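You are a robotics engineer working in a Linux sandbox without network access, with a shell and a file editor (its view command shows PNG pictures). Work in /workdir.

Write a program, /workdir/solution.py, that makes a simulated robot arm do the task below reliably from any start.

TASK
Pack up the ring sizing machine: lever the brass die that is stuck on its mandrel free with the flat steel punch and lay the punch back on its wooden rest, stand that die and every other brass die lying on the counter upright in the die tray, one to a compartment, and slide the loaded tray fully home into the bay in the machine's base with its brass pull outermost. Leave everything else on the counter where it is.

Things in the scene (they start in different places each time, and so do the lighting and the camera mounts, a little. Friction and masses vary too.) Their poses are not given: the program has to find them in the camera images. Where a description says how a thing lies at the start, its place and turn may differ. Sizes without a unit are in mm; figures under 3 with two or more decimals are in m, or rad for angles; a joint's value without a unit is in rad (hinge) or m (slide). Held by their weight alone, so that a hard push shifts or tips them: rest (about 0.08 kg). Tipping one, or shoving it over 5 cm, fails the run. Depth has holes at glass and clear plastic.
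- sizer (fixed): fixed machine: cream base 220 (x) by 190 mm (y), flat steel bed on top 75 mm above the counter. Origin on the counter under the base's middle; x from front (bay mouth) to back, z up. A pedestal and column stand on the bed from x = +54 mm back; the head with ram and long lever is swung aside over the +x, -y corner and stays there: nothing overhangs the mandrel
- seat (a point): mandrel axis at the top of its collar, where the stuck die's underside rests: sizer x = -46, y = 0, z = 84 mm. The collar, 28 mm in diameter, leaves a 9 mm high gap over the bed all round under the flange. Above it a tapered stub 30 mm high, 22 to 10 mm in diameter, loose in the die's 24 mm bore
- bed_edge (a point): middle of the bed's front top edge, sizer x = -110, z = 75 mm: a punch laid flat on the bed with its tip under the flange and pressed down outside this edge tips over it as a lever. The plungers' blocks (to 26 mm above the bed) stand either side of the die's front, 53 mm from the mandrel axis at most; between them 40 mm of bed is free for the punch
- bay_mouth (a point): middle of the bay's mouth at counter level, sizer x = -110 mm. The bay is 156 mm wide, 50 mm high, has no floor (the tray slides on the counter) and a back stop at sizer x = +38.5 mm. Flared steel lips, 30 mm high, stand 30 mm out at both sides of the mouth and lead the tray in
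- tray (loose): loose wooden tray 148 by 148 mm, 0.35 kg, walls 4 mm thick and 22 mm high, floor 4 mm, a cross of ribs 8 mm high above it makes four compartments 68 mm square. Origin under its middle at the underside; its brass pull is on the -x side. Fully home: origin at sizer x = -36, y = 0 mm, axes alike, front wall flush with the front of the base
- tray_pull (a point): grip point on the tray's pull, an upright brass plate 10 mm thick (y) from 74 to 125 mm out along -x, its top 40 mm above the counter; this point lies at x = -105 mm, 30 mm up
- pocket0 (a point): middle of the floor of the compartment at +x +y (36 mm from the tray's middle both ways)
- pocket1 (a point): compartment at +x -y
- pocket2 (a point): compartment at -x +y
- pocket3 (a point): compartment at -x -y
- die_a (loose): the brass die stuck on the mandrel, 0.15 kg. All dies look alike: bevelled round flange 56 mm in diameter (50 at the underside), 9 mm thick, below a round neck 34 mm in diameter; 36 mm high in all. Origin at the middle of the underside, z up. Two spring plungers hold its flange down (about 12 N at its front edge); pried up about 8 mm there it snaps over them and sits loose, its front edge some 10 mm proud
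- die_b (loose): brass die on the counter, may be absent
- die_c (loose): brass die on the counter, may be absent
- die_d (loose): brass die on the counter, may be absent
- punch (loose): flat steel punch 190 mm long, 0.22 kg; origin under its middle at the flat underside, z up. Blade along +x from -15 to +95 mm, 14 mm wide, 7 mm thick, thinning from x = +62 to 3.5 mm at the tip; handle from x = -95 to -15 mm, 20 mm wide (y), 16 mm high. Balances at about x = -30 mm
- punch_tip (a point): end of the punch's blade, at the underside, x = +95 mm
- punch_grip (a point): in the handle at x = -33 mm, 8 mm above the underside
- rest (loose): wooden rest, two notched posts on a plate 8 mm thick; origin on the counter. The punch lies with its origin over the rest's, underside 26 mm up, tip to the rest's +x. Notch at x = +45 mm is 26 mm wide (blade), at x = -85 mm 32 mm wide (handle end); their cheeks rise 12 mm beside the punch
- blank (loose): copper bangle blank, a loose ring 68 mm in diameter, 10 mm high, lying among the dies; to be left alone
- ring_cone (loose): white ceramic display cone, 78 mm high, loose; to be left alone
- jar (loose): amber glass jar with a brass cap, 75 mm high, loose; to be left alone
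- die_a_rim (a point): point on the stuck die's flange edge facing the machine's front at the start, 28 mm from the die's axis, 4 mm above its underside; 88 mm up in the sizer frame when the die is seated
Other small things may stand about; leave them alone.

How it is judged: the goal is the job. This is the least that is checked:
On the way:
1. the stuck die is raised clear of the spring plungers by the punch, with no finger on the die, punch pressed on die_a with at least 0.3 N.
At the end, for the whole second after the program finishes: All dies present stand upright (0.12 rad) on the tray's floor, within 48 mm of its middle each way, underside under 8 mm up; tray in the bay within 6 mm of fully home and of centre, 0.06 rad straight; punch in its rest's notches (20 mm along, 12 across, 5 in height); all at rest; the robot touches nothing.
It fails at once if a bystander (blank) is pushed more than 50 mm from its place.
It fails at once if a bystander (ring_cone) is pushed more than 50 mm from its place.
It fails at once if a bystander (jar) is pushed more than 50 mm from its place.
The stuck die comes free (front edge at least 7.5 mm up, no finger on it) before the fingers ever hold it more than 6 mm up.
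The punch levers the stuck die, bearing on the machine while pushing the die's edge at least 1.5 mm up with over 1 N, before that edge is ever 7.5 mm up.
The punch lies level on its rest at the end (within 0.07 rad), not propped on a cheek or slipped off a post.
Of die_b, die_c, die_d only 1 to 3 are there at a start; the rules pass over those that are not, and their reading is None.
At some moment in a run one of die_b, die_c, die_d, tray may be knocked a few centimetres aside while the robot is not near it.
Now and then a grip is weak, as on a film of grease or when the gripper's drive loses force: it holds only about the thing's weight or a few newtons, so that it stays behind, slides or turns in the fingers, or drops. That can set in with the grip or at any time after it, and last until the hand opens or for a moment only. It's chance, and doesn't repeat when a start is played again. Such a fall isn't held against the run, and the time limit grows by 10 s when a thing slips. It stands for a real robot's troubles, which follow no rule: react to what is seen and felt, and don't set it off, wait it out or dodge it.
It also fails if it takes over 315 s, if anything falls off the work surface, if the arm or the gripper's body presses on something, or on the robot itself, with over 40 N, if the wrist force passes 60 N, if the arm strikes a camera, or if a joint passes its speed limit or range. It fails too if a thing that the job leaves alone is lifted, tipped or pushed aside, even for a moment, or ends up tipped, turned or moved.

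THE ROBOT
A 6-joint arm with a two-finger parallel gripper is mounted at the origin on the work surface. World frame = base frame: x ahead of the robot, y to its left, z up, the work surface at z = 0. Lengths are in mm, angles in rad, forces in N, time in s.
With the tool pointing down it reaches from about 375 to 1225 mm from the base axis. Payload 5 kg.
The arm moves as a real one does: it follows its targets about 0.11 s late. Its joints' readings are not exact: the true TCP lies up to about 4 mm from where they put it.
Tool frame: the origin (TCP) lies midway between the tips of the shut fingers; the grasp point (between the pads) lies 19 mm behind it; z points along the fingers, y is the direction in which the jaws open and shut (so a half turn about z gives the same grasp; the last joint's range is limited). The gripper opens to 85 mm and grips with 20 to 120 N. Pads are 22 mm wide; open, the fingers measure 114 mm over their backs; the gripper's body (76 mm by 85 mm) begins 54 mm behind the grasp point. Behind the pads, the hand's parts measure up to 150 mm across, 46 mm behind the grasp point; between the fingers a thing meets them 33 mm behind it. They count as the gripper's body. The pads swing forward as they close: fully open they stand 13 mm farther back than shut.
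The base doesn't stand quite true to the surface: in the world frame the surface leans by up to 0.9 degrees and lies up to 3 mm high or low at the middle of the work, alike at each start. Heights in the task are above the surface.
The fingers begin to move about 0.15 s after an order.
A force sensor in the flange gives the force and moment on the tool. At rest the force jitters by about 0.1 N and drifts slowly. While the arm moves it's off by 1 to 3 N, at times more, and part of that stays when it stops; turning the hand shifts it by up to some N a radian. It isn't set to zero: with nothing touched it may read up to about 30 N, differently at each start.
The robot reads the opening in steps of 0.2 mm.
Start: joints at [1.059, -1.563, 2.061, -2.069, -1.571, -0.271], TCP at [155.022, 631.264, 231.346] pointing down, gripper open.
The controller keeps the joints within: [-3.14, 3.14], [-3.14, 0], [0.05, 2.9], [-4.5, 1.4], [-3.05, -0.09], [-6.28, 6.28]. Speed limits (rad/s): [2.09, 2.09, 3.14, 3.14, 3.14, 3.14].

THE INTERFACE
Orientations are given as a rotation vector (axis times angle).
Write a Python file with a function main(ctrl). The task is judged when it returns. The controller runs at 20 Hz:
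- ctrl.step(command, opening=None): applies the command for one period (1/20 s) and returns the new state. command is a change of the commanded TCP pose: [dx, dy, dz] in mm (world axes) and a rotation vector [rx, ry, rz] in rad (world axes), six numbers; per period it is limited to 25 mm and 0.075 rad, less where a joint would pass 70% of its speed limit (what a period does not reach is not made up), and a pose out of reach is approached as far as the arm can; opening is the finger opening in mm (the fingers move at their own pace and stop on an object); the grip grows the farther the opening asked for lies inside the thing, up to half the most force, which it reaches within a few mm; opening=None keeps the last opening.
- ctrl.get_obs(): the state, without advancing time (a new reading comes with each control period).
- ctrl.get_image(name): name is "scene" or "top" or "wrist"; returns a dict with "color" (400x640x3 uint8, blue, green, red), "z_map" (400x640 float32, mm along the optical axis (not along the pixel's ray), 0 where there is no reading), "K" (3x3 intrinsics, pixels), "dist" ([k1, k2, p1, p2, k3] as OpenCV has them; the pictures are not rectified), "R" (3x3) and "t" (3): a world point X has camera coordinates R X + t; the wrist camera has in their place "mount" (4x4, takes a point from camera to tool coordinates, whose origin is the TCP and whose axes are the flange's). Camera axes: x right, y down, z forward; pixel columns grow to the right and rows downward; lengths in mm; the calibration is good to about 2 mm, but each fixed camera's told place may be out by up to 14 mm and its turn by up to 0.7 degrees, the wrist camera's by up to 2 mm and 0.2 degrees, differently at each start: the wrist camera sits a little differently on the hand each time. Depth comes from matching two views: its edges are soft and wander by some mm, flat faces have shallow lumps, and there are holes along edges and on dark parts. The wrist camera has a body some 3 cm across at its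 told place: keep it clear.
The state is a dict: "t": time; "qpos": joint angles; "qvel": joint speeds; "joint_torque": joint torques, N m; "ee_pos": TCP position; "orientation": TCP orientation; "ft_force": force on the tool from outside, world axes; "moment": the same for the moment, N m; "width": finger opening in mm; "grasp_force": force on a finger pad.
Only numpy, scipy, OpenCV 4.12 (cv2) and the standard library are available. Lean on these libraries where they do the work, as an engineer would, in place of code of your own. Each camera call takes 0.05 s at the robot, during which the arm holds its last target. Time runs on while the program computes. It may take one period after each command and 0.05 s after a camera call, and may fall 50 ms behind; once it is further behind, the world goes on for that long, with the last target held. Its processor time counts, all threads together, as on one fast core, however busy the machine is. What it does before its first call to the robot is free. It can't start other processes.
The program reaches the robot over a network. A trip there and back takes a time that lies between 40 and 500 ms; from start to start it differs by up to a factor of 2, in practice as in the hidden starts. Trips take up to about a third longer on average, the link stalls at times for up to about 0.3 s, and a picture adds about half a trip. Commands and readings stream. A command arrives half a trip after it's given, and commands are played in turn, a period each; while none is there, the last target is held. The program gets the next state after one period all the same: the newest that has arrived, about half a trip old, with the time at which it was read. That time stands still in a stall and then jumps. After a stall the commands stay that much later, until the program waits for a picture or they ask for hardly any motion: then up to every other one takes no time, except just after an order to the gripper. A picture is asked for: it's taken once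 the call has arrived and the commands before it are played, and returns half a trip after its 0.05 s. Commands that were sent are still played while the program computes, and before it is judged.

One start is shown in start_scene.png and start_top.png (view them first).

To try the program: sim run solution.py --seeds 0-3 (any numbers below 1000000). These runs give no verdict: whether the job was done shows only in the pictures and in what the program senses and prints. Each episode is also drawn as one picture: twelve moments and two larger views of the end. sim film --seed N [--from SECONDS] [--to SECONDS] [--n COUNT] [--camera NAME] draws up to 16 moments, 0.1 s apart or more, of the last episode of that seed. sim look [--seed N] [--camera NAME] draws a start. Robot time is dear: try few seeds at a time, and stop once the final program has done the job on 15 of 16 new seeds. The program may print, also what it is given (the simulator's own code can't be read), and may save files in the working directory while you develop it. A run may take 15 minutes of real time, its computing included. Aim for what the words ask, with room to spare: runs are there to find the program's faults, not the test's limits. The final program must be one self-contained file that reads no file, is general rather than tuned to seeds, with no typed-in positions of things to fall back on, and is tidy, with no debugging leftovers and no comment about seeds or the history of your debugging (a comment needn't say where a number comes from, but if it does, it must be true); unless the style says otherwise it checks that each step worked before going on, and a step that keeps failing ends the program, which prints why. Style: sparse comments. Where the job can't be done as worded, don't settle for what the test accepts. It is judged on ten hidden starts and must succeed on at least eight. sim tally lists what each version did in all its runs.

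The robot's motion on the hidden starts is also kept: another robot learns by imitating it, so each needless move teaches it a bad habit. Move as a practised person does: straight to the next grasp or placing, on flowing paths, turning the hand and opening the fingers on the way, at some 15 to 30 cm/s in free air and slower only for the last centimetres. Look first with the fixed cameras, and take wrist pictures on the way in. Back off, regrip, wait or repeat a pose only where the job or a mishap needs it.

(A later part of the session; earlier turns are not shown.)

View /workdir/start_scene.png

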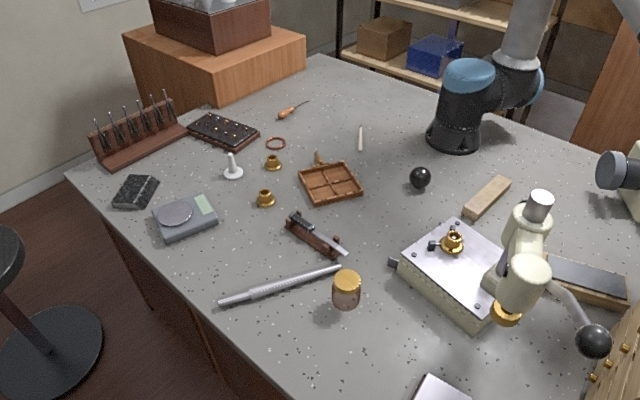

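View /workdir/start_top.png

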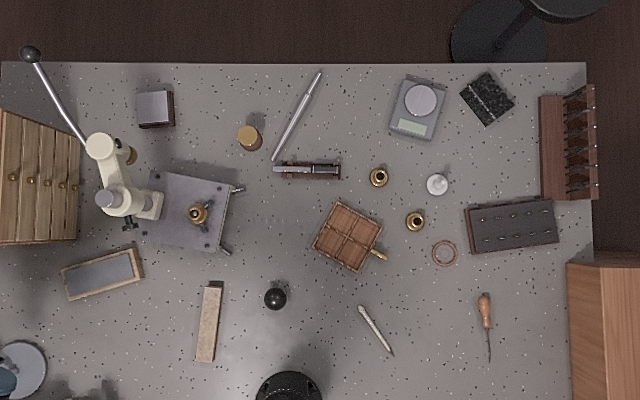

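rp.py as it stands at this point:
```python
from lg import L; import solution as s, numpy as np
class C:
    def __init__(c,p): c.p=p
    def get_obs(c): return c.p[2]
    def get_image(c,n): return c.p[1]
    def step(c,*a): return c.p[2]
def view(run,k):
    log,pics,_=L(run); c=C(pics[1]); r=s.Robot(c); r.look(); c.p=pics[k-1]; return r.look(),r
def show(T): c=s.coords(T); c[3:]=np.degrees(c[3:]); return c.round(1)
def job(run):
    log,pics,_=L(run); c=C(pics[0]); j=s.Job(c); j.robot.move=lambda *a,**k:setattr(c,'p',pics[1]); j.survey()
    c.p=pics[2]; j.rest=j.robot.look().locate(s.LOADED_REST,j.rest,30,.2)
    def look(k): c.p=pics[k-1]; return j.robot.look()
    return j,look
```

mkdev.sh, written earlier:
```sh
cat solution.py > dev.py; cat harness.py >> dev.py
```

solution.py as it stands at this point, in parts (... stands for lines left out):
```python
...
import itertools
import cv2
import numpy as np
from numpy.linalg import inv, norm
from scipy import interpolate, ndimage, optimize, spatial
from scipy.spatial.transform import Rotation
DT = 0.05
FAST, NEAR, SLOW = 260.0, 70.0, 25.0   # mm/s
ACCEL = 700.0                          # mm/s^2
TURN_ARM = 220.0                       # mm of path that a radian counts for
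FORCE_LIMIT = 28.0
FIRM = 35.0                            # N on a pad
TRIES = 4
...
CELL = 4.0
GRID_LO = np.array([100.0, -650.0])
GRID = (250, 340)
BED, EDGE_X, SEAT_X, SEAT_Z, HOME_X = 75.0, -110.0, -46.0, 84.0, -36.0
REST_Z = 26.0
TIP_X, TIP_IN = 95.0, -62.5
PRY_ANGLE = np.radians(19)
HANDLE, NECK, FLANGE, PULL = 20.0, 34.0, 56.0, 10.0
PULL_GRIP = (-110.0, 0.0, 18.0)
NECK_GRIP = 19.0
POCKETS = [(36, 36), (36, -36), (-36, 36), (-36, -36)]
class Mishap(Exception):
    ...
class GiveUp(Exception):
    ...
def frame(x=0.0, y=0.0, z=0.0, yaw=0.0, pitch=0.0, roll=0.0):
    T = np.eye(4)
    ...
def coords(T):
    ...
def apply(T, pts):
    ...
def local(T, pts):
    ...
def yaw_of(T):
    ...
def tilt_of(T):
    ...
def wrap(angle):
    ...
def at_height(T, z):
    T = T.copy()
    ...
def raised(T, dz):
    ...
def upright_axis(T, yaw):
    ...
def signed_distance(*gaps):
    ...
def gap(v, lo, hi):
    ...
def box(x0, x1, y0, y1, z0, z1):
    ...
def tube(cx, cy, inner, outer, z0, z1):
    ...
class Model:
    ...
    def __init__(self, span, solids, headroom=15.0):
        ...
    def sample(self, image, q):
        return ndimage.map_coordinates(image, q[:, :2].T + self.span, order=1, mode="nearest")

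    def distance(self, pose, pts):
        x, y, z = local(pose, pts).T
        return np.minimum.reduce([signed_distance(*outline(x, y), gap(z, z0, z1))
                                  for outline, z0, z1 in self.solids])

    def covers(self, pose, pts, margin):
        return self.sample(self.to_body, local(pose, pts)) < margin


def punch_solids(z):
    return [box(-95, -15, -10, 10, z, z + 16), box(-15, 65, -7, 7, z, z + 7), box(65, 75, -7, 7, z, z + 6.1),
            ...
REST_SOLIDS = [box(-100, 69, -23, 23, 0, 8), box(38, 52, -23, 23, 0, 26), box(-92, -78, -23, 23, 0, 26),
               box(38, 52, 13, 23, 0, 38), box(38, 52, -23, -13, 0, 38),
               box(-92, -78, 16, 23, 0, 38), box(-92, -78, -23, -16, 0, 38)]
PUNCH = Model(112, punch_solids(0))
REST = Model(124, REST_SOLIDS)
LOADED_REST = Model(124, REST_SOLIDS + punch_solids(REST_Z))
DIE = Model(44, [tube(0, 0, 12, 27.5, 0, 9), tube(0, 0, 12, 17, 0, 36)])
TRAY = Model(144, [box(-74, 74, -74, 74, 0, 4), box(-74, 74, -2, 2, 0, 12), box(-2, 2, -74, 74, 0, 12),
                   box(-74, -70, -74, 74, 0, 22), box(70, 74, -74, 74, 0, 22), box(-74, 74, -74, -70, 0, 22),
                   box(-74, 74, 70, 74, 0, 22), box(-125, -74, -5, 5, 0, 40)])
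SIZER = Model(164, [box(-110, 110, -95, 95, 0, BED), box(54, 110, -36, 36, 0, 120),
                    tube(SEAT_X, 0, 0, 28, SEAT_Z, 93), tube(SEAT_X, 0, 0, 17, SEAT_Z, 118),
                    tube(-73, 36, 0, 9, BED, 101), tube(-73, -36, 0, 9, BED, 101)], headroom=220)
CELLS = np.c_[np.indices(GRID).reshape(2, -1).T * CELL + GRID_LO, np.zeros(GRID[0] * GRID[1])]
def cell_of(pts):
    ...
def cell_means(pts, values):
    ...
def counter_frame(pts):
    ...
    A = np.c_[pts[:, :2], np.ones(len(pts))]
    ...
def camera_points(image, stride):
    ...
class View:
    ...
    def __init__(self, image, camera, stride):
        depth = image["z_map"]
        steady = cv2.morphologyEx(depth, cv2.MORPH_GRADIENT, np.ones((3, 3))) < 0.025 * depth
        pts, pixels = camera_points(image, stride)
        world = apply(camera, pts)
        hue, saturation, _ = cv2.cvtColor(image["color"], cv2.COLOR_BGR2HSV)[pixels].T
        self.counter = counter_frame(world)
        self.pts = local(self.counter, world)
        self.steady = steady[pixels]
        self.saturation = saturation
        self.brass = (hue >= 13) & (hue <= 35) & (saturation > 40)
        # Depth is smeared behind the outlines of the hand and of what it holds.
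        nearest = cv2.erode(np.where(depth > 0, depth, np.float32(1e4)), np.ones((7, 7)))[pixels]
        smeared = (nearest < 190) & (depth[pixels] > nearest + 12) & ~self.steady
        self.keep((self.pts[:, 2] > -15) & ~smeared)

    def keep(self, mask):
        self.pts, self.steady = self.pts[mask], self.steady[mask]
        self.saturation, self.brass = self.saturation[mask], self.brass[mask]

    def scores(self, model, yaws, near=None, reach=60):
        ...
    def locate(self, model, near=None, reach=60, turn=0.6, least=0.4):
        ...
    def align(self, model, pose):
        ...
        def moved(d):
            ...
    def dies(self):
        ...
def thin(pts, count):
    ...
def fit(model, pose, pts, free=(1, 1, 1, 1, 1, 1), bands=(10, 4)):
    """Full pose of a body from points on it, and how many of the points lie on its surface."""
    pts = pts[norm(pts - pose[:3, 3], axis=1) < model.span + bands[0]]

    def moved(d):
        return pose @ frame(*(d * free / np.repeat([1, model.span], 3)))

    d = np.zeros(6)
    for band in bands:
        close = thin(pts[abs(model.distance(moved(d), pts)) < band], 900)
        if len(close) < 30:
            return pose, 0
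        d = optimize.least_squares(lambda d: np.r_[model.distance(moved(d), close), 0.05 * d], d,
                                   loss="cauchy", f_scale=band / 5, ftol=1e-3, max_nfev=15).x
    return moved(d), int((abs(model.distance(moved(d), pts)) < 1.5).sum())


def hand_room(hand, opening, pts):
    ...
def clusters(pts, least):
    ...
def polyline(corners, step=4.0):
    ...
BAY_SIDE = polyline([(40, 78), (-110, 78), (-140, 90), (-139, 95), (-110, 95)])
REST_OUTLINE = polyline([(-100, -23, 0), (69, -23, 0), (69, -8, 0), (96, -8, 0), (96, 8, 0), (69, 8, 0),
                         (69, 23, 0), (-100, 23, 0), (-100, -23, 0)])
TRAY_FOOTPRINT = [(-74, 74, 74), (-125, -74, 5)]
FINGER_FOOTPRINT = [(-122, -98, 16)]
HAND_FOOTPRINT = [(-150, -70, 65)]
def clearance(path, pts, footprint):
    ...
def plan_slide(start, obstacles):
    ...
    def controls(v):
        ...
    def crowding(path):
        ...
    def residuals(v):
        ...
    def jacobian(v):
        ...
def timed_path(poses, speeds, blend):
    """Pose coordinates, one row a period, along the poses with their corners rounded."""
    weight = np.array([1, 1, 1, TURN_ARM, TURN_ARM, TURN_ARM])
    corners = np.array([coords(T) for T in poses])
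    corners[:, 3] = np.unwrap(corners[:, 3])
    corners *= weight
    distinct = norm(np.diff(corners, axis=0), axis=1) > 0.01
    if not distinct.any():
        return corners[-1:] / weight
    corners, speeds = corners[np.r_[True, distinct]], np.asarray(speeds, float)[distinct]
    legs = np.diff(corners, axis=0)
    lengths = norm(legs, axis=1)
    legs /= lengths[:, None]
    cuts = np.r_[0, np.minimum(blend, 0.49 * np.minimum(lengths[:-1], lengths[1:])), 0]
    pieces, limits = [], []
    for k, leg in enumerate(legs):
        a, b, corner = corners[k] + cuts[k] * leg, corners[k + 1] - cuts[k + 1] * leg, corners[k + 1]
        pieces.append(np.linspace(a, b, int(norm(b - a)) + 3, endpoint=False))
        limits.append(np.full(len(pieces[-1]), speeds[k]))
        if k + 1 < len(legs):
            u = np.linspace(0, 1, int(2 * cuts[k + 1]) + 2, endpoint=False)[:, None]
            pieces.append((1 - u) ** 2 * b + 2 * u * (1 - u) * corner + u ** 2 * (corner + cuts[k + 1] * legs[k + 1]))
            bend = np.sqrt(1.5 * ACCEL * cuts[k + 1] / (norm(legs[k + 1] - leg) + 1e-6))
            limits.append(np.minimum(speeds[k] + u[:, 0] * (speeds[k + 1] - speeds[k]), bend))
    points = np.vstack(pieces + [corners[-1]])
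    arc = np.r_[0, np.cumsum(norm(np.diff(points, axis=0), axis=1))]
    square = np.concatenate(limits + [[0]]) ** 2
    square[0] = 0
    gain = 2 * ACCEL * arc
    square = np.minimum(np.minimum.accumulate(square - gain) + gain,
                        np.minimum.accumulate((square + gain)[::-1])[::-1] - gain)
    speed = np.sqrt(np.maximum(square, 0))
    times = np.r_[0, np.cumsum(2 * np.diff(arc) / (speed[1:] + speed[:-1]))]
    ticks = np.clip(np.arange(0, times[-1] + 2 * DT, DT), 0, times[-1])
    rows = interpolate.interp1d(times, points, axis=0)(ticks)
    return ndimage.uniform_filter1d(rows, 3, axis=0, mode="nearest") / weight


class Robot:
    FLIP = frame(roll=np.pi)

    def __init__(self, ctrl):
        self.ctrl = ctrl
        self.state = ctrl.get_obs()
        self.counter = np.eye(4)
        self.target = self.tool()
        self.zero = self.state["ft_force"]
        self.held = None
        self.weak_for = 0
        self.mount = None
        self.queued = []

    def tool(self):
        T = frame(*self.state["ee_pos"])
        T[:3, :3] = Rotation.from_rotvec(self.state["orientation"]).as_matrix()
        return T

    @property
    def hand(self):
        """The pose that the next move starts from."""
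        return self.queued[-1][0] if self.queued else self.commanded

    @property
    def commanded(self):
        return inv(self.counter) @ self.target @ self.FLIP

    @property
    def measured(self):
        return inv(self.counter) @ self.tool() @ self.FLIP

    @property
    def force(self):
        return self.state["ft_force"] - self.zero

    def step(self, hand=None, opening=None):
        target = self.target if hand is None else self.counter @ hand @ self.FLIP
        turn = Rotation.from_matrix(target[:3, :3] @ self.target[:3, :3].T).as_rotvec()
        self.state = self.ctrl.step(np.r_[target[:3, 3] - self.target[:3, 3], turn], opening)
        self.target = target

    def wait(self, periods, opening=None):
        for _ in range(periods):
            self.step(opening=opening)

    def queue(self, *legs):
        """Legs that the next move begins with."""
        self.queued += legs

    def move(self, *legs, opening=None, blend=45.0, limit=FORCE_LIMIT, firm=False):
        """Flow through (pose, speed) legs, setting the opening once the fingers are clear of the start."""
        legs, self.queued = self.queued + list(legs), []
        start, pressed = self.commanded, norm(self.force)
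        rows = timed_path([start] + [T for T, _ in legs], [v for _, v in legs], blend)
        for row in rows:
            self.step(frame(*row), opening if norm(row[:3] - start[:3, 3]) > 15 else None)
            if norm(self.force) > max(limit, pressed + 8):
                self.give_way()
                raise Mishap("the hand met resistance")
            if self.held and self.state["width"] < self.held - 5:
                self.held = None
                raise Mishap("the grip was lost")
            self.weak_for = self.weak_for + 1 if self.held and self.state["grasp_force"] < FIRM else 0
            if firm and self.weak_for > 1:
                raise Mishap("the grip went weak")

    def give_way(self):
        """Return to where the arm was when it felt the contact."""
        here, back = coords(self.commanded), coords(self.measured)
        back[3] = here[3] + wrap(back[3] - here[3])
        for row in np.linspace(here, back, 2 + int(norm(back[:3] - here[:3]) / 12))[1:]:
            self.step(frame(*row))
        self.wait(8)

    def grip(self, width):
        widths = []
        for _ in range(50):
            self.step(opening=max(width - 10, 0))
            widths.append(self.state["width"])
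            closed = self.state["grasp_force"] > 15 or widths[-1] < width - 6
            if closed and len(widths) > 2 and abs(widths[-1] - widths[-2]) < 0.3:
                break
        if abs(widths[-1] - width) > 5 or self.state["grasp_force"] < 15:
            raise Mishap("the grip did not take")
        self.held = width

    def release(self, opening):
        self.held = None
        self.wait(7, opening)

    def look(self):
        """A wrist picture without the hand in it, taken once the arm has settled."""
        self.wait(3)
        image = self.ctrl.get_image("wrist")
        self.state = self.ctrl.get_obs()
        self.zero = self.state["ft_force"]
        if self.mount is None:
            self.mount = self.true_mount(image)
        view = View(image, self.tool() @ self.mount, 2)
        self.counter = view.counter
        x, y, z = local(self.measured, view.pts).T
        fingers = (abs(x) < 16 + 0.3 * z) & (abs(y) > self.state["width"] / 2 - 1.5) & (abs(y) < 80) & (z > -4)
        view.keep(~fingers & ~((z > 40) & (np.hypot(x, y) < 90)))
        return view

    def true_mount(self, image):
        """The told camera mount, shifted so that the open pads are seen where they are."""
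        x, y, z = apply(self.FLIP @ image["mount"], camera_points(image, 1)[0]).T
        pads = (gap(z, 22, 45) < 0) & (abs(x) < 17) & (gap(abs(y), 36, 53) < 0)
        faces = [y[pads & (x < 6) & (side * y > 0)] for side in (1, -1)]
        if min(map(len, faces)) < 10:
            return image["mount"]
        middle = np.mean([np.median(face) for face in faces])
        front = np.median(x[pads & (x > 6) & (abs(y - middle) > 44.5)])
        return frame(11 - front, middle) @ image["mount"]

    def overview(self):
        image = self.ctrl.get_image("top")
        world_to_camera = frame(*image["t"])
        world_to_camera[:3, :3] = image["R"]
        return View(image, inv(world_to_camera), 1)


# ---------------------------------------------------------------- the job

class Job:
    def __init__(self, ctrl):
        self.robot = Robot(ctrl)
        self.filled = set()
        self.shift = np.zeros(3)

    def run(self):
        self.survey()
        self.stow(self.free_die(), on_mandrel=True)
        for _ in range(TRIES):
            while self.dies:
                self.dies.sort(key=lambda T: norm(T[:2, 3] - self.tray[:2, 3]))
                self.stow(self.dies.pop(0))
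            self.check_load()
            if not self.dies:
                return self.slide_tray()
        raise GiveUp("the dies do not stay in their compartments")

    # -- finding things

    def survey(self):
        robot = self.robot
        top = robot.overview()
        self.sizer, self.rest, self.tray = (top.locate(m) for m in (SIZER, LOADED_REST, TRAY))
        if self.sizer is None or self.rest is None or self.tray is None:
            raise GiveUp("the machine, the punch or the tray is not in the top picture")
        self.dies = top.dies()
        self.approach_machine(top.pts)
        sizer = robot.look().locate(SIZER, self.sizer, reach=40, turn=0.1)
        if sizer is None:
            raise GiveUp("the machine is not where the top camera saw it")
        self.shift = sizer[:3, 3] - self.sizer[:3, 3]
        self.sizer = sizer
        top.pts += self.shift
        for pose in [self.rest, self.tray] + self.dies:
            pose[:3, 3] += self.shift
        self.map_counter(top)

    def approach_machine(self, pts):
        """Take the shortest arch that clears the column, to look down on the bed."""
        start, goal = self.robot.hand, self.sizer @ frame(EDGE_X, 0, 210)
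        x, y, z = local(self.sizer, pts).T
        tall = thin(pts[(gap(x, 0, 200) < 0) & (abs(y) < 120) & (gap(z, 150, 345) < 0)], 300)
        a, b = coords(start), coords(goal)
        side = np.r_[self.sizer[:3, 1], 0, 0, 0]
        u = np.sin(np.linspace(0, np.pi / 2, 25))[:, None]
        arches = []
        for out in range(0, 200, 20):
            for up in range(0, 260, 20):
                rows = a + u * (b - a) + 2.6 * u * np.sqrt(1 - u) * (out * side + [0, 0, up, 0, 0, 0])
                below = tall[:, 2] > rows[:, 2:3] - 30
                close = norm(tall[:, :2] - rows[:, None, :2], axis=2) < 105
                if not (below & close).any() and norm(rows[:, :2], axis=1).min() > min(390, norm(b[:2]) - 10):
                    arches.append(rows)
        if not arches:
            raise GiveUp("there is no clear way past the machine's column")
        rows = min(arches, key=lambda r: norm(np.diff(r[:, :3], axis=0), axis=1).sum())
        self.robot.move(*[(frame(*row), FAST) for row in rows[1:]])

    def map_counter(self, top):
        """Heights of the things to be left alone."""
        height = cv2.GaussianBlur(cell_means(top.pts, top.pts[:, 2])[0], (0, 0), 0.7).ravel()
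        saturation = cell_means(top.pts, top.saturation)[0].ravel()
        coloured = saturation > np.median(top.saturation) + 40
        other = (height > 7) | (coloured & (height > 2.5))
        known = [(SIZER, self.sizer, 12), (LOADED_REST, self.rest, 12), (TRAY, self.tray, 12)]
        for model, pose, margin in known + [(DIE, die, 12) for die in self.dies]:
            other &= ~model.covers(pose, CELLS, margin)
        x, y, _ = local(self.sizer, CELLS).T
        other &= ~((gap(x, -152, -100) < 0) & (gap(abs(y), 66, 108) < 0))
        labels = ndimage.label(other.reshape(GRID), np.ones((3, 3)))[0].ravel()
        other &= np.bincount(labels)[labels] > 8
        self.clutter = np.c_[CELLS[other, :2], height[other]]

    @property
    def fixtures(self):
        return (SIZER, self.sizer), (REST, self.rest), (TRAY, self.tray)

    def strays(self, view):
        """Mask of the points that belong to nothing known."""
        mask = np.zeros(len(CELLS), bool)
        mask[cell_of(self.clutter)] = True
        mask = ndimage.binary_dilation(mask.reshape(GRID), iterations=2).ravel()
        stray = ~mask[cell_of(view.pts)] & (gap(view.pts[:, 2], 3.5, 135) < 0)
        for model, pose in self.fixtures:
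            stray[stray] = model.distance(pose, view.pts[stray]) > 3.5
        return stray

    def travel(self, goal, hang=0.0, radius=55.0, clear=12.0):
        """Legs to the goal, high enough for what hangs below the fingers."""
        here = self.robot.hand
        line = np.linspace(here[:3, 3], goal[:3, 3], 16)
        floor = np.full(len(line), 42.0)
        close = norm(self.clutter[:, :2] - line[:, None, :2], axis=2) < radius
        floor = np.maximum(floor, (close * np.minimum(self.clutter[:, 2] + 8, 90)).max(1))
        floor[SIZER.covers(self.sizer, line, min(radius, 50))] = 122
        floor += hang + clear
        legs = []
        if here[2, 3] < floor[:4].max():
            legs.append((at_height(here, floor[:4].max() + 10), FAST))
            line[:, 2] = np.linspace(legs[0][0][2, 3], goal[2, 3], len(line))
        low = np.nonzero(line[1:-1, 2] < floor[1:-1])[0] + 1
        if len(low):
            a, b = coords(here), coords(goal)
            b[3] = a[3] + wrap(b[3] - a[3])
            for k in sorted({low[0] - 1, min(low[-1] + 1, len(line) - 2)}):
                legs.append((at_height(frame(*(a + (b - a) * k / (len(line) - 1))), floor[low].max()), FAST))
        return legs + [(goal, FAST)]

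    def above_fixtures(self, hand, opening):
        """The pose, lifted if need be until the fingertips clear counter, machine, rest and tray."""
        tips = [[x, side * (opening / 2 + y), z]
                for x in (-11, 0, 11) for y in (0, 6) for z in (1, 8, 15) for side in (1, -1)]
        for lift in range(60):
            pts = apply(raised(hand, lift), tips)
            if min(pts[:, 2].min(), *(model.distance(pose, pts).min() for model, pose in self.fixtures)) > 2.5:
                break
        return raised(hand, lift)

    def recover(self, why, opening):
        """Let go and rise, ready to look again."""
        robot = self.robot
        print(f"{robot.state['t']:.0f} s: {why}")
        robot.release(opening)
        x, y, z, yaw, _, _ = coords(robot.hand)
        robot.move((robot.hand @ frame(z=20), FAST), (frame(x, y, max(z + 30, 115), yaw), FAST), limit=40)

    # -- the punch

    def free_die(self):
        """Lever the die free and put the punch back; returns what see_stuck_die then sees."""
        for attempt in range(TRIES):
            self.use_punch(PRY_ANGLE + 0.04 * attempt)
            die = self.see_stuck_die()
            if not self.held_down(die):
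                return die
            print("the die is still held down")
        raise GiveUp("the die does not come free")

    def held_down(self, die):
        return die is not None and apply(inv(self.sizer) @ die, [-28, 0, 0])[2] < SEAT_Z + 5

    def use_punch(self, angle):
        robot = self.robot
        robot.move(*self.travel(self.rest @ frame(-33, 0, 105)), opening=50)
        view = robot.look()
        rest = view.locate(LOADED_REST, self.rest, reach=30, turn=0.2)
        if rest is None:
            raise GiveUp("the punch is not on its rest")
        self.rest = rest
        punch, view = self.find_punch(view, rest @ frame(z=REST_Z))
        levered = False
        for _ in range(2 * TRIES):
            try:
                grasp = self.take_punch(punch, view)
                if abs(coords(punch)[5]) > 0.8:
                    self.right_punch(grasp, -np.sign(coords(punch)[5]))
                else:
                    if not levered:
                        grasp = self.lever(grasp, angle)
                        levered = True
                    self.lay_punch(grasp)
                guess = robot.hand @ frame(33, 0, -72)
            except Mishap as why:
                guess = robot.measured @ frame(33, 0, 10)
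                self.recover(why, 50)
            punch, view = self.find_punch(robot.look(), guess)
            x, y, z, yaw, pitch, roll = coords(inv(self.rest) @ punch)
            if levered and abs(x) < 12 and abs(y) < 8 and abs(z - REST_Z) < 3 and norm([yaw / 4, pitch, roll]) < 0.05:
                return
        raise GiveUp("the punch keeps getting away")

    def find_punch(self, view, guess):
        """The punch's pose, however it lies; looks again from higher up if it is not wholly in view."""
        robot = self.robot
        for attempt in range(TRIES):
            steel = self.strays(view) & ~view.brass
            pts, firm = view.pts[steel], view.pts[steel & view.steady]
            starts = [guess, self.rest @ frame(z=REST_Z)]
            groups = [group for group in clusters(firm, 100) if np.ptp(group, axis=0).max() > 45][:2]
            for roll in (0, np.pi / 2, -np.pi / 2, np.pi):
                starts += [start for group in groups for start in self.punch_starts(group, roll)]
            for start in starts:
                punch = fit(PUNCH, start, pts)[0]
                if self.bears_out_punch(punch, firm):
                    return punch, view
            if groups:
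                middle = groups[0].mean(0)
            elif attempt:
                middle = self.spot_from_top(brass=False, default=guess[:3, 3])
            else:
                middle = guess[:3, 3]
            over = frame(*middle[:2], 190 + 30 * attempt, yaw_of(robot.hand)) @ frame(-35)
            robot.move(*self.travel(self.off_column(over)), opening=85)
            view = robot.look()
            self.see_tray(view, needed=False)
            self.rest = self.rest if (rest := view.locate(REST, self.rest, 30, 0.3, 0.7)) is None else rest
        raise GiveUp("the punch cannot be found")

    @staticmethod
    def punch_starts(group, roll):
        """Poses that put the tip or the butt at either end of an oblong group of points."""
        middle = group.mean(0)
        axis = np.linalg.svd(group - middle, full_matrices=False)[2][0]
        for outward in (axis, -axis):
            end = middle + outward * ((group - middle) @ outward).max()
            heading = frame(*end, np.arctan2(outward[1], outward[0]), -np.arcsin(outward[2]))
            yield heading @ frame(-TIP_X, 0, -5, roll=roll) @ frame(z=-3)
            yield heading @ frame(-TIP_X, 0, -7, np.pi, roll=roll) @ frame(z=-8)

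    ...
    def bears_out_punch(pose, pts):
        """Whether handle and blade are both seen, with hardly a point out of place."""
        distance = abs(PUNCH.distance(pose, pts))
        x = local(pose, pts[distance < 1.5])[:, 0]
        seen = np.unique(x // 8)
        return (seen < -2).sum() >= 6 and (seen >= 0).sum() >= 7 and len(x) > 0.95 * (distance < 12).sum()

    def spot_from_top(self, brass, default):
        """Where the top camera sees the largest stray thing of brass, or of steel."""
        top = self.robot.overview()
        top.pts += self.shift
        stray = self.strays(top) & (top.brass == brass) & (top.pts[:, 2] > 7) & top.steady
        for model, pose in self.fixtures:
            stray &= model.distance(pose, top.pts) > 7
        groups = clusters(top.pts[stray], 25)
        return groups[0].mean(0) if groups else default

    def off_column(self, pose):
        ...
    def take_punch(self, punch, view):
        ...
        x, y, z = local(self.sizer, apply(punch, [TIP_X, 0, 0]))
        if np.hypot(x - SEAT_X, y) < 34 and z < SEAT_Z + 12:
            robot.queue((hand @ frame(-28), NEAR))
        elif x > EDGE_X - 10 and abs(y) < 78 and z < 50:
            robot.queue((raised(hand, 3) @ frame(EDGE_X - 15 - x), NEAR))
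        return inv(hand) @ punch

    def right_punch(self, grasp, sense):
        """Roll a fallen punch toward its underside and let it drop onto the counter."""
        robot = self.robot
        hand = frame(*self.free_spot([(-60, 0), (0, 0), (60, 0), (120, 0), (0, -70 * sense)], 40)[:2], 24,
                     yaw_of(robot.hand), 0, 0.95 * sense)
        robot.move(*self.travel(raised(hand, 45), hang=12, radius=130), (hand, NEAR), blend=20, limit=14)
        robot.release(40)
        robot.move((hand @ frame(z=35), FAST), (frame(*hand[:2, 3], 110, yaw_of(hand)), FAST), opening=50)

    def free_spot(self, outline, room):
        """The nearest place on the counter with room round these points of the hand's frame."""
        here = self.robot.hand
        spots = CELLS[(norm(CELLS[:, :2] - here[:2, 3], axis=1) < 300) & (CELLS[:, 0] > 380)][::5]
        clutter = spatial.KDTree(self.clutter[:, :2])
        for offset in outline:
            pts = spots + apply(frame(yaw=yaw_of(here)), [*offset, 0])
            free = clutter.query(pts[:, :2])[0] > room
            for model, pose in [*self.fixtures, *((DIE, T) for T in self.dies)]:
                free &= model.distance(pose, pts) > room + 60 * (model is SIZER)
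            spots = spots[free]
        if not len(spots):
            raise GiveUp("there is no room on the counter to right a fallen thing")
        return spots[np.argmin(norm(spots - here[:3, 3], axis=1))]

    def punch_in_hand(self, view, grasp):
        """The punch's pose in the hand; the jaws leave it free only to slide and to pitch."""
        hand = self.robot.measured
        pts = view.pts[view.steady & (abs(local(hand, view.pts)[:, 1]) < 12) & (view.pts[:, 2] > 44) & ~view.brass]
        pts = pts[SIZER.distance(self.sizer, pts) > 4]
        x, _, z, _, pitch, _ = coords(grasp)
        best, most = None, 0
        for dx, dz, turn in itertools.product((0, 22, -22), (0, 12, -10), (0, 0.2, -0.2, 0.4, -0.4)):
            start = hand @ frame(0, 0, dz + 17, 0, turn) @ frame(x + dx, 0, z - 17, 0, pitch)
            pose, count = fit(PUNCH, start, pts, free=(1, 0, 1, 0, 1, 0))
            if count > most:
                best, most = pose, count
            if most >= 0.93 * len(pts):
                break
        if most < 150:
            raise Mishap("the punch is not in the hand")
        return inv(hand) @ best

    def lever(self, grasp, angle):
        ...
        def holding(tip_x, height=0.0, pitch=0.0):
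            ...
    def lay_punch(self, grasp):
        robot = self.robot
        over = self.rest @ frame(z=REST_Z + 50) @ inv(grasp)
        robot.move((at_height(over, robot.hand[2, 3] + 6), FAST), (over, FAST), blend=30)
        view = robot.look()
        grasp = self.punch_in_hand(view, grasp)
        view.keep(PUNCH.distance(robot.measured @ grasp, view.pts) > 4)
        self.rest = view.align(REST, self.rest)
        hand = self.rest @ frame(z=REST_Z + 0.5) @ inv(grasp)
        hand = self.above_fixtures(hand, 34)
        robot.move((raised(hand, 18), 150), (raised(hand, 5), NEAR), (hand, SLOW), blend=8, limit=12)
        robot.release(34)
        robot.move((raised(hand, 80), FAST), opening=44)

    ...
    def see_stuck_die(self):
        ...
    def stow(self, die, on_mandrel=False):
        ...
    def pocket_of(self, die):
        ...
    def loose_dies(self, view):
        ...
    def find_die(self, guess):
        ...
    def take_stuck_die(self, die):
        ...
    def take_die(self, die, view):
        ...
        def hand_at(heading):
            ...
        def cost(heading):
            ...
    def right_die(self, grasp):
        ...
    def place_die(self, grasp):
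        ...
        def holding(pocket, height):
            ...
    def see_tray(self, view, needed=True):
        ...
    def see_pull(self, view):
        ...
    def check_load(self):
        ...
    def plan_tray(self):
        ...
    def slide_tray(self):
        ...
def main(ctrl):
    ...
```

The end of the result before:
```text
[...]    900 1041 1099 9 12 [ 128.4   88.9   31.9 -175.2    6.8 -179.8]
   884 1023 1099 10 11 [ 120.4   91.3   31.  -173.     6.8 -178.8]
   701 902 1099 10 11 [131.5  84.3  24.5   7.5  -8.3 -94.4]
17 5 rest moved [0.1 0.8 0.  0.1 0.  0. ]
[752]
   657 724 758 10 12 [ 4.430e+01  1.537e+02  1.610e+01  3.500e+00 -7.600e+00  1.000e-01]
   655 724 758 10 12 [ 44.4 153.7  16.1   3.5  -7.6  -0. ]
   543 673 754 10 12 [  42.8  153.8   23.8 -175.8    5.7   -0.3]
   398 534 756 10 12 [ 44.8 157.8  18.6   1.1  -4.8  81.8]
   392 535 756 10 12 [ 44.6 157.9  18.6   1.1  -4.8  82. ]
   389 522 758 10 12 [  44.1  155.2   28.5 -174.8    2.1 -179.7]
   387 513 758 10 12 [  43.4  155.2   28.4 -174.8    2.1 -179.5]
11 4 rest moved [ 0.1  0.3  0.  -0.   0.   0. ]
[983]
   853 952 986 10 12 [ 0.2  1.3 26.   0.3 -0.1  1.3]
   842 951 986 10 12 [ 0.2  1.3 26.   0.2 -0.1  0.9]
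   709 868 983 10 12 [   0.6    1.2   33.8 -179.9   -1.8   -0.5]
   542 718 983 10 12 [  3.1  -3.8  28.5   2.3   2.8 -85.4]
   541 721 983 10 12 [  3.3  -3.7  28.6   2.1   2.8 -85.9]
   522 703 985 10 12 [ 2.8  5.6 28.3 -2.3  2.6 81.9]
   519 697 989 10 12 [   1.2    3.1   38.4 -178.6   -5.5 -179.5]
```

```bash
cd /workdir; python3 - <<'E'
s=open('solution.py').read()
def rep(a,b,n=1):
    global s
    assert s.count(a)>=1,a
    s=s.replace(a,b)
def between(a,b,new):
    global s
    i=s.index(a); j=s.index(b,i); s=s[:i]+new+s[j:]
rep("        self.brass = (hue >= 13) & (hue <= 35) & (saturation > 40)\n","        self.warm = (hue <= 35) & (saturation > 40)\n        self.brass = self.warm & (hue >= 13)\n")
rep('''        self.pts, self.steady = self.pts[mask], self.steady[mask]
        self.saturation, self.brass = self.saturation[mask], self.brass[mask]
''','''        self.pts, self.steady, self.saturation = self.pts[mask], self.steady[mask], self.saturation[mask]
        self.warm, self.brass = self.warm[mask], self.brass[mask]
''')
rep("self.strays(view) & ~view.brass","self.strays(view) & ~view.warm")
rep("> 44) & ~view.brass]","> 44) & ~view.warm]")
rep("(top.brass == brass) &","(top.brass if brass else ~top.warm) &")
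between("        distance = abs(PUNCH.distance(pose, pts))","    def spot_from_top",'''        distance = abs(PUNCH.distance(pose, pts))
        x, y, _ = local(frame(*pose[:3, 3], yaw_of(pose)), pts[distance < 1]).T
        seen = np.unique(x // 8)
        if (seen < -2).sum() < 6 or (seen >= 0).sum() < 7 or len(x) < 0.77 * (distance < 12).sum():
            return False
        return y[x < -20].std() > 1.1 * y[x > 0].std()

''')
rep("Whether handle and blade are both seen, with hardly a point out of place.","Whether the wide handle and the narrow blade are both seen, with few points out of place.")
rep("            self.rest = self.rest if (rest := view.locate(REST, self.rest, 30, 0.3, 0.7)) is None else rest\n","")
rep('''        self.rest = view.align(REST, self.rest)
''','''        rest = view.locate(REST, self.rest, reach=35, turn=0.3, least=0.3)
        if rest is None:
            raise GiveUp("the punch's rest cannot be found")
        self.rest = rest
''')
between("        hand = frame(*self.free_spot([(-60","    def free_spot",'''        spot = self.free_spot([(-60, 0), (0, 0), (60, 0), (120, 0), (0, -70 * sense)], 40)
        hand = frame(*spot[:2], 0.42 * robot.held + 10, yaw_of(robot.hand), 0, sense)
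        robot.move(*self.travel(raised(hand, 45), hang=12, radius=130), (hand, NEAR), blend=20, limit=14)
        robot.release(robot.held + 4)
        aside = hand @ frame(z=25) @ frame(y=-10 * sense)
        robot.move((aside, 40), (frame(*spot[:2], 110, yaw_of(hand)), FAST), blend=10)

''')
rep("self.right_punch(grasp, -np.sign","self.right_punch(-np.sign"); rep("def right_punch(self, grasp, sense)","def right_punch(self, sense)")
rep("and let it drop onto the counter","and let it settle on the counter")
open('solution.py','w').write(s)
E
python3 - <<'E'
from rp import *; from numpy.linalg import inv; import time
for run,k in ((16,5),(16,6),(18,5),(18,6),(15,6),(15,7),(17,5),(11,4),(2,3),(2,6),(9,3),(9,6),(13,6),(12,6),(14,6),(5,6),(6,6)):
    j,look=job(run); v=look(k); j.robot.move=lambda *a,**k:1/0; t=time.time()
    try: r=show(inv(j.rest)@j.find_punch(v,j.rest@s.frame(z=26))[0])
    except ZeroDivisionError: r='again'
    print(run,k,r,round(time.time()-t,2))
for run in (2,9,13,12,14,5,6):
    j,look=job(run); v=look(5); v.keep(s.PUNCH.distance(j.robot.measured@s.frame(33,0,8.6),v.pts)>4)
    print(v.scores(s.REST,s.yaw_of(j.rest)+np.arange(-.3,.31,.1),j.rest,35)[0].max(),show(inv(j.rest)@v.locate(s.REST,j.rest,35,.3,.3)))
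E
```

```text
16 5 [ 1.680e+01 -1.000e-01  3.140e+01  1.290e+01 -4.600e+00  1.793e+02] 0.4
16 6 [  16.7    0.3   31.4   13.1   -4.7 -179.9] 0.39
18 5 [ 43.4  84.4  10.  -10.9  -0.   90.9] 0.12
18 6 [-98.6 -55.9   9.6   1.8  -0.3 -85.7] 0.07
15 6 [129.9  91.8  32.1   6.3  -6.8 179.5] 0.27
15 7 [120.9  90.3  30.9   5.6  -6.9   1.5] 0.03
17 5 [ 44.5 153.4  16.1   3.8  -7.6   0.5] 0.04
11 4 [ 0.2  1.1 25.9  0.4 -0.1  1.2] 0.02
2 3 [-0.9 -0.  25.9 -0.3 -0.1  0.6] 0.02
2 6 [ 0.2  0.4 25.8  0.  -0.1  0.4] 0.02
9 3 [-0.5  0.1 25.8 -0.3 -0.  -1. ] 0.02
9 6 [-0.1  0.5 25.8 -0.7 -0.   0.4] 0.02
13 6 [ 0.7 -0.1 26.  -0.2 -0.1 -0.2] 0.02
12 6 [ 0.6  0.4 25.8  0.2 -0.1  0.6] 0.02
14 6 [ 0.2  0.4 26.1  0.4 -0.1 -0.7] 0.02
5 6 [-0.4  0.8 26.   0.4 -0.  -1.6] 0.02
6 6 [ 0.9  0.3 26.  -0.2 -0.1  0.1] 0.02
0.84213465 [ 0.  -0.1  0.   0.2  0.   0. ]
0.8309564 [ 0.2 -0.1  0.  -0.1  0.   0. ]
0.77801734 [ 0.1 -0.1  0.   0.7  0.   0. ]
0.80684793 [ 0.5 -0.2  0.  -0.   0.   0. ]
0.7910631 [ 0.4 -0.1  0.   0.   0.   0. ]
0.7839989 [ 0.3 -0.1  0.   0.2  0.   0. ]
0.8508754 [0.5 0.2 0.  0.1 0.  0. ]
```

```bash
cd /workdir; python3 - <<'E'
s=open('solution.py').read()
def rep(a,b,n=1):
    global s
    assert s.count(a)>=1,a
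    s=s.replace(a,b)
rep('''    def covers(self''','''    def explains(self, pose, pts, tolerance):
        """Mask of the points on the part of the surface that can be seen from above."""
        return (abs(self.distance(pose, pts)) < tolerance) & (self.distance(pose, pts + [0, 0, 2]) > -0.6)

    def covers(self''')
rep("int((abs(model.distance(moved(d), pts)) < 1.5).sum())","int(model.explains(moved(d), pts, 1.5).sum())")
rep('''            starts = [guess, self.rest @ frame(z=REST_Z)]
''','''            punch = fit(PUNCH, guess, pts)[0]
            if self.bears_out_punch(punch, firm):
                return punch, view
''')
rep('''            for roll in (0, np.pi / 2, -np.pi / 2, np.pi):
                starts += [start for group in groups for start in self.punch_starts(group, roll)]
            for start in starts:
                punch = fit(PUNCH, start, pts)[0]
                if self.bears_out_punch(punch, firm):
                    return punch, view
''','''            for group in groups:
                fits = [fit(PUNCH, start, pts) for start in self.punch_starts(group)]
                fits = [result for result in fits if self.bears_out_punch(result[0], firm)]
                if fits:
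                    return max(fits, key=lambda result: result[1])[0], view
''')
rep("def punch_starts(group, roll)","def punch_starts(group)")
rep("        for outward in (axis, -axis):","        for outward, roll in itertools.product((axis, -axis), np.arange(4) * np.pi / 2):")
rep('''        distance = abs(PUNCH.distance(pose, pts))
        x, y, _ = local(frame(*pose[:3, 3], yaw_of(pose)), pts[distance < 1]).T''','''        pts = pts[PUNCH.distance(pose, pts) < 12]
        x, y, _ = local(frame(*pose[:3, 3], yaw_of(pose)), pts[PUNCH.explains(pose, pts, 1)]).T''')
rep("0.77 * (distance < 12).sum()","0.76 * len(pts)")
rep("guess = robot.hand @ frame(33, 0, -72)","guess = self.rest @ frame(z=REST_Z)")
open('solution.py','w').write(s)
E
python3 - <<'E'
from rp import *; from numpy.linalg import inv; import time
np.set_printoptions(suppress=True)
for run,k in ((16,5),(16,6),(18,5),(18,6),(18,12),(15,6),(15,7),(17,5),(11,4),(2,3),(2,6),(9,3),(9,6),(13,6),(12,6),(14,6),(5,6),(6,6)):
    j,look=job(run); v=look(k); j.robot.move=lambda *a,**k:1/0; t=time.time()
    try: p=j.find_punch(v,j.rest@s.frame(z=26))[0]; r=show(inv(j.rest)@p); f=v.pts[j.strays(v)&~v.warm&v.steady]; f=f[s.PUNCH.distance(p,f)<12]; q=s.PUNCH.explains(p,f,1).mean()
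    except ZeroDivisionError: r='again'
    print(run,k,r,round(time.time()-t,2),round(q,2))
E
sh mkdev.sh; sim run dev.py --seeds 18-21 > o.txt; grep -vE "place_die|take_die|find_die|drawn|survey" o.txt
```

```text
16 5 [ 12.9  -1.1  31.1  12.7  -4.7 179.2] 0.42 0.87
16 6 [  13.9   -1.1   31.2   12.3   -4.7 -179.1] 0.42 0.84
18 5 [ 41.3  73.9  10.1  -6.4  -0.  -92.3] 0.3 0.84
18 6 [-98.3 -55.9  10.    1.6  -0.2 -89.9] 0.39 0.84
18 12 [-99.  -88.8   9.8  19.8  -0.1 -88.3] 0.34 0.87
15 6 [121.   90.6  31.    6.4  -6.8 179.7] 0.33 0.86
15 7 [121.3  90.3  31.1   5.6  -7.  179.7] 0.37 0.85
17 5 [ 44.5 153.4  16.1   3.8  -7.6   0.5] 0.33 0.88
11 4 [ 0.2  1.1 25.9  0.4 -0.1  1.2] 0.03 0.86
2 3 [-0.9 -0.  25.9 -0.3 -0.1  0.6] 0.03 0.86
2 6 [ 0.2  0.4 25.8  0.  -0.1  0.4] 0.02 0.88
9 3 [-0.5  0.1 25.8 -0.3 -0.  -1. ] 0.02 0.87
9 6 [-0.1  0.5 25.8 -0.7 -0.   0.4] 0.02 0.88
13 6 [ 0.7 -0.1 26.  -0.2 -0.1 -0.2] 0.02 0.86
12 6 [ 0.6  0.4 25.8  0.2 -0.1  0.6] 0.02 0.86
14 6 [ 0.2  0.4 26.1  0.4 -0.1 -0.7] 0.03 0.85
5 6 [-0.4  0.8 26.   0.4 -0.  -1.6] 0.03 0.84
6 6 [ 0.9  0.3 26.  -0.2 -0.1  0.1] 0.02 0.86
seed 18: ran (25.43 s, 1.56 s of it while the program computed)
  peaks (forces smoothed over 0.04 s; joint_speed as a share of its limit): {'wrist_N': 37.87, 'joint_speed': 0.4}
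  printed:
    6.7-6.7 find_punch [-0.7 0.3 25.8 -0.5 -0.1 -1.5]  p3
    6.7-8.1 take_punch [33.0 -0.0 9.0 -0.0 0.0 0.0] F22 p3
    10.3-10.3 punch_in_hand [33.2 0.0 8.6 -0.0 -0.1 0.0]  p4
    8.1-13.0 lever [33.2 0.0 8.6 -0.0 -0.1 0.0] F7 p4
    INJECT lay_punch drop 14.7 [589.  31. 101.]
    15 s: the grip was lost
    16.7-16.7 find_punch [11.9 -11.5 29.0 32.6 -8.2 178.7]  p5
    16.7-19.2 take_punch [43.0 0.3 11.1 -0.0 0.0 180.0] F5 p5
    23 s: the hand met resistance
    stopped: the hand met resistance
    log 21
seed 19: ran (12.52 s, 1.63 s of it while the program computed)
  peaks (forces smoothed over 0.04 s; joint_speed as a share of its limit): {'wrist_N': 6.26, 'joint_speed': 0.25}
  printed:
    6.6-6.6 find_punch [-0.9 0.2 25.9 0.2 -0.1 1.0]  p3
    6.6-8.0 take_punch [33.0 0.0 9.0 -0.0 0.0 -0.0] F2 p3
    INJECT lever drop 8.8 [647. -75.  88.]
    9 s: the grip was lost
    10.7-10.7 find_punch [40.4 38.1 0.0 -1.1 -0.2 -0.6]  p4
    stopped: the punch lies where the fingers cannot get at it
    log 19
seed 20: ran (56.24 s, 2.36 s of it while the program computed)
  peaks (forces smoothed over 0.04 s; joint_speed as a share of its limit): {'wrist_N': 9.75, 'joint_speed': 0.34}
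  printed:
    7.0-7.0 find_punch [-0.4 -0.2 25.8 -0.2 -0.1 -0.6]  p3
    7.0-8.4 take_punch [33.0 0.0 9.0 0.0 0.0 0.0] F3 p3
    INJECT lever drop 9.8 [535. -97. 102.]
    10 s: the punch is not in the hand
    11.8-11.8 find_punch [44.2 154.0 16.1 3.2 -7.6 -2.0]  p5
    11.8-13.9 take_punch [31.4 0.4 -2.9 -0.0 0.0 0.0] F7 p5
    15.6-15.6 punch_in_hand [30.7 0.0 -4.1 0.0 0.0 -0.0]  p6
    13.9-18.2 lever [30.7 0.0 -4.1 0.0 0.0 -0.0] F10 p6
    20.9-20.9 punch_in_hand [30.6 -0.0 -4.2 -0.0 0.0 0.0]  p7
    18.2-22.9 lay_punch [] F7 p7
    23.4-23.4 find_punch [-0.2 1.0 25.9 0.3 -0.0 0.2]  p8
    23.4-25.4 see_stuck_die [-43.0 0.6 87.1 0.1 14.4 0.2] F2 p9
    46.0-47.7 check_load [-252.6 -23.8 0.0 6.7 0.0 0.0] F2 p15
    54.8-54.8 see_pull [-35.6 0.6 0.0 0.0 0.0 0.0]  p16
    47.7-54.8 slide_tray [] F6 p16
    done
    log 22
seed 21: ran (12.17 s, 1.57 s of it while the program computed)
  peaks (forces smoothed over 0.04 s; joint_speed as a share of its limit): {'wrist_N': 6.13, 'joint_speed': 0.28}
  printed:
    6.9-6.9 find_punch [-0.7 0.5 26.0 -0.6 -0.0 -0.1]  p3
    6.9-8.4 take_punch [33.0 0.0 9.0 -0.0 -0.0 -0.0] F5 p3
    9 s: the grip was lost
    INJECT lever drop 9.8 [ 661. -213.  103.]
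    10.4-10.4 find_punch [-0.6 0.1 26.0 -0.8 -0.0 0.7]  p4
    stopped: the punch lies where the fingers cannot get at it
    log 20
4 run
```

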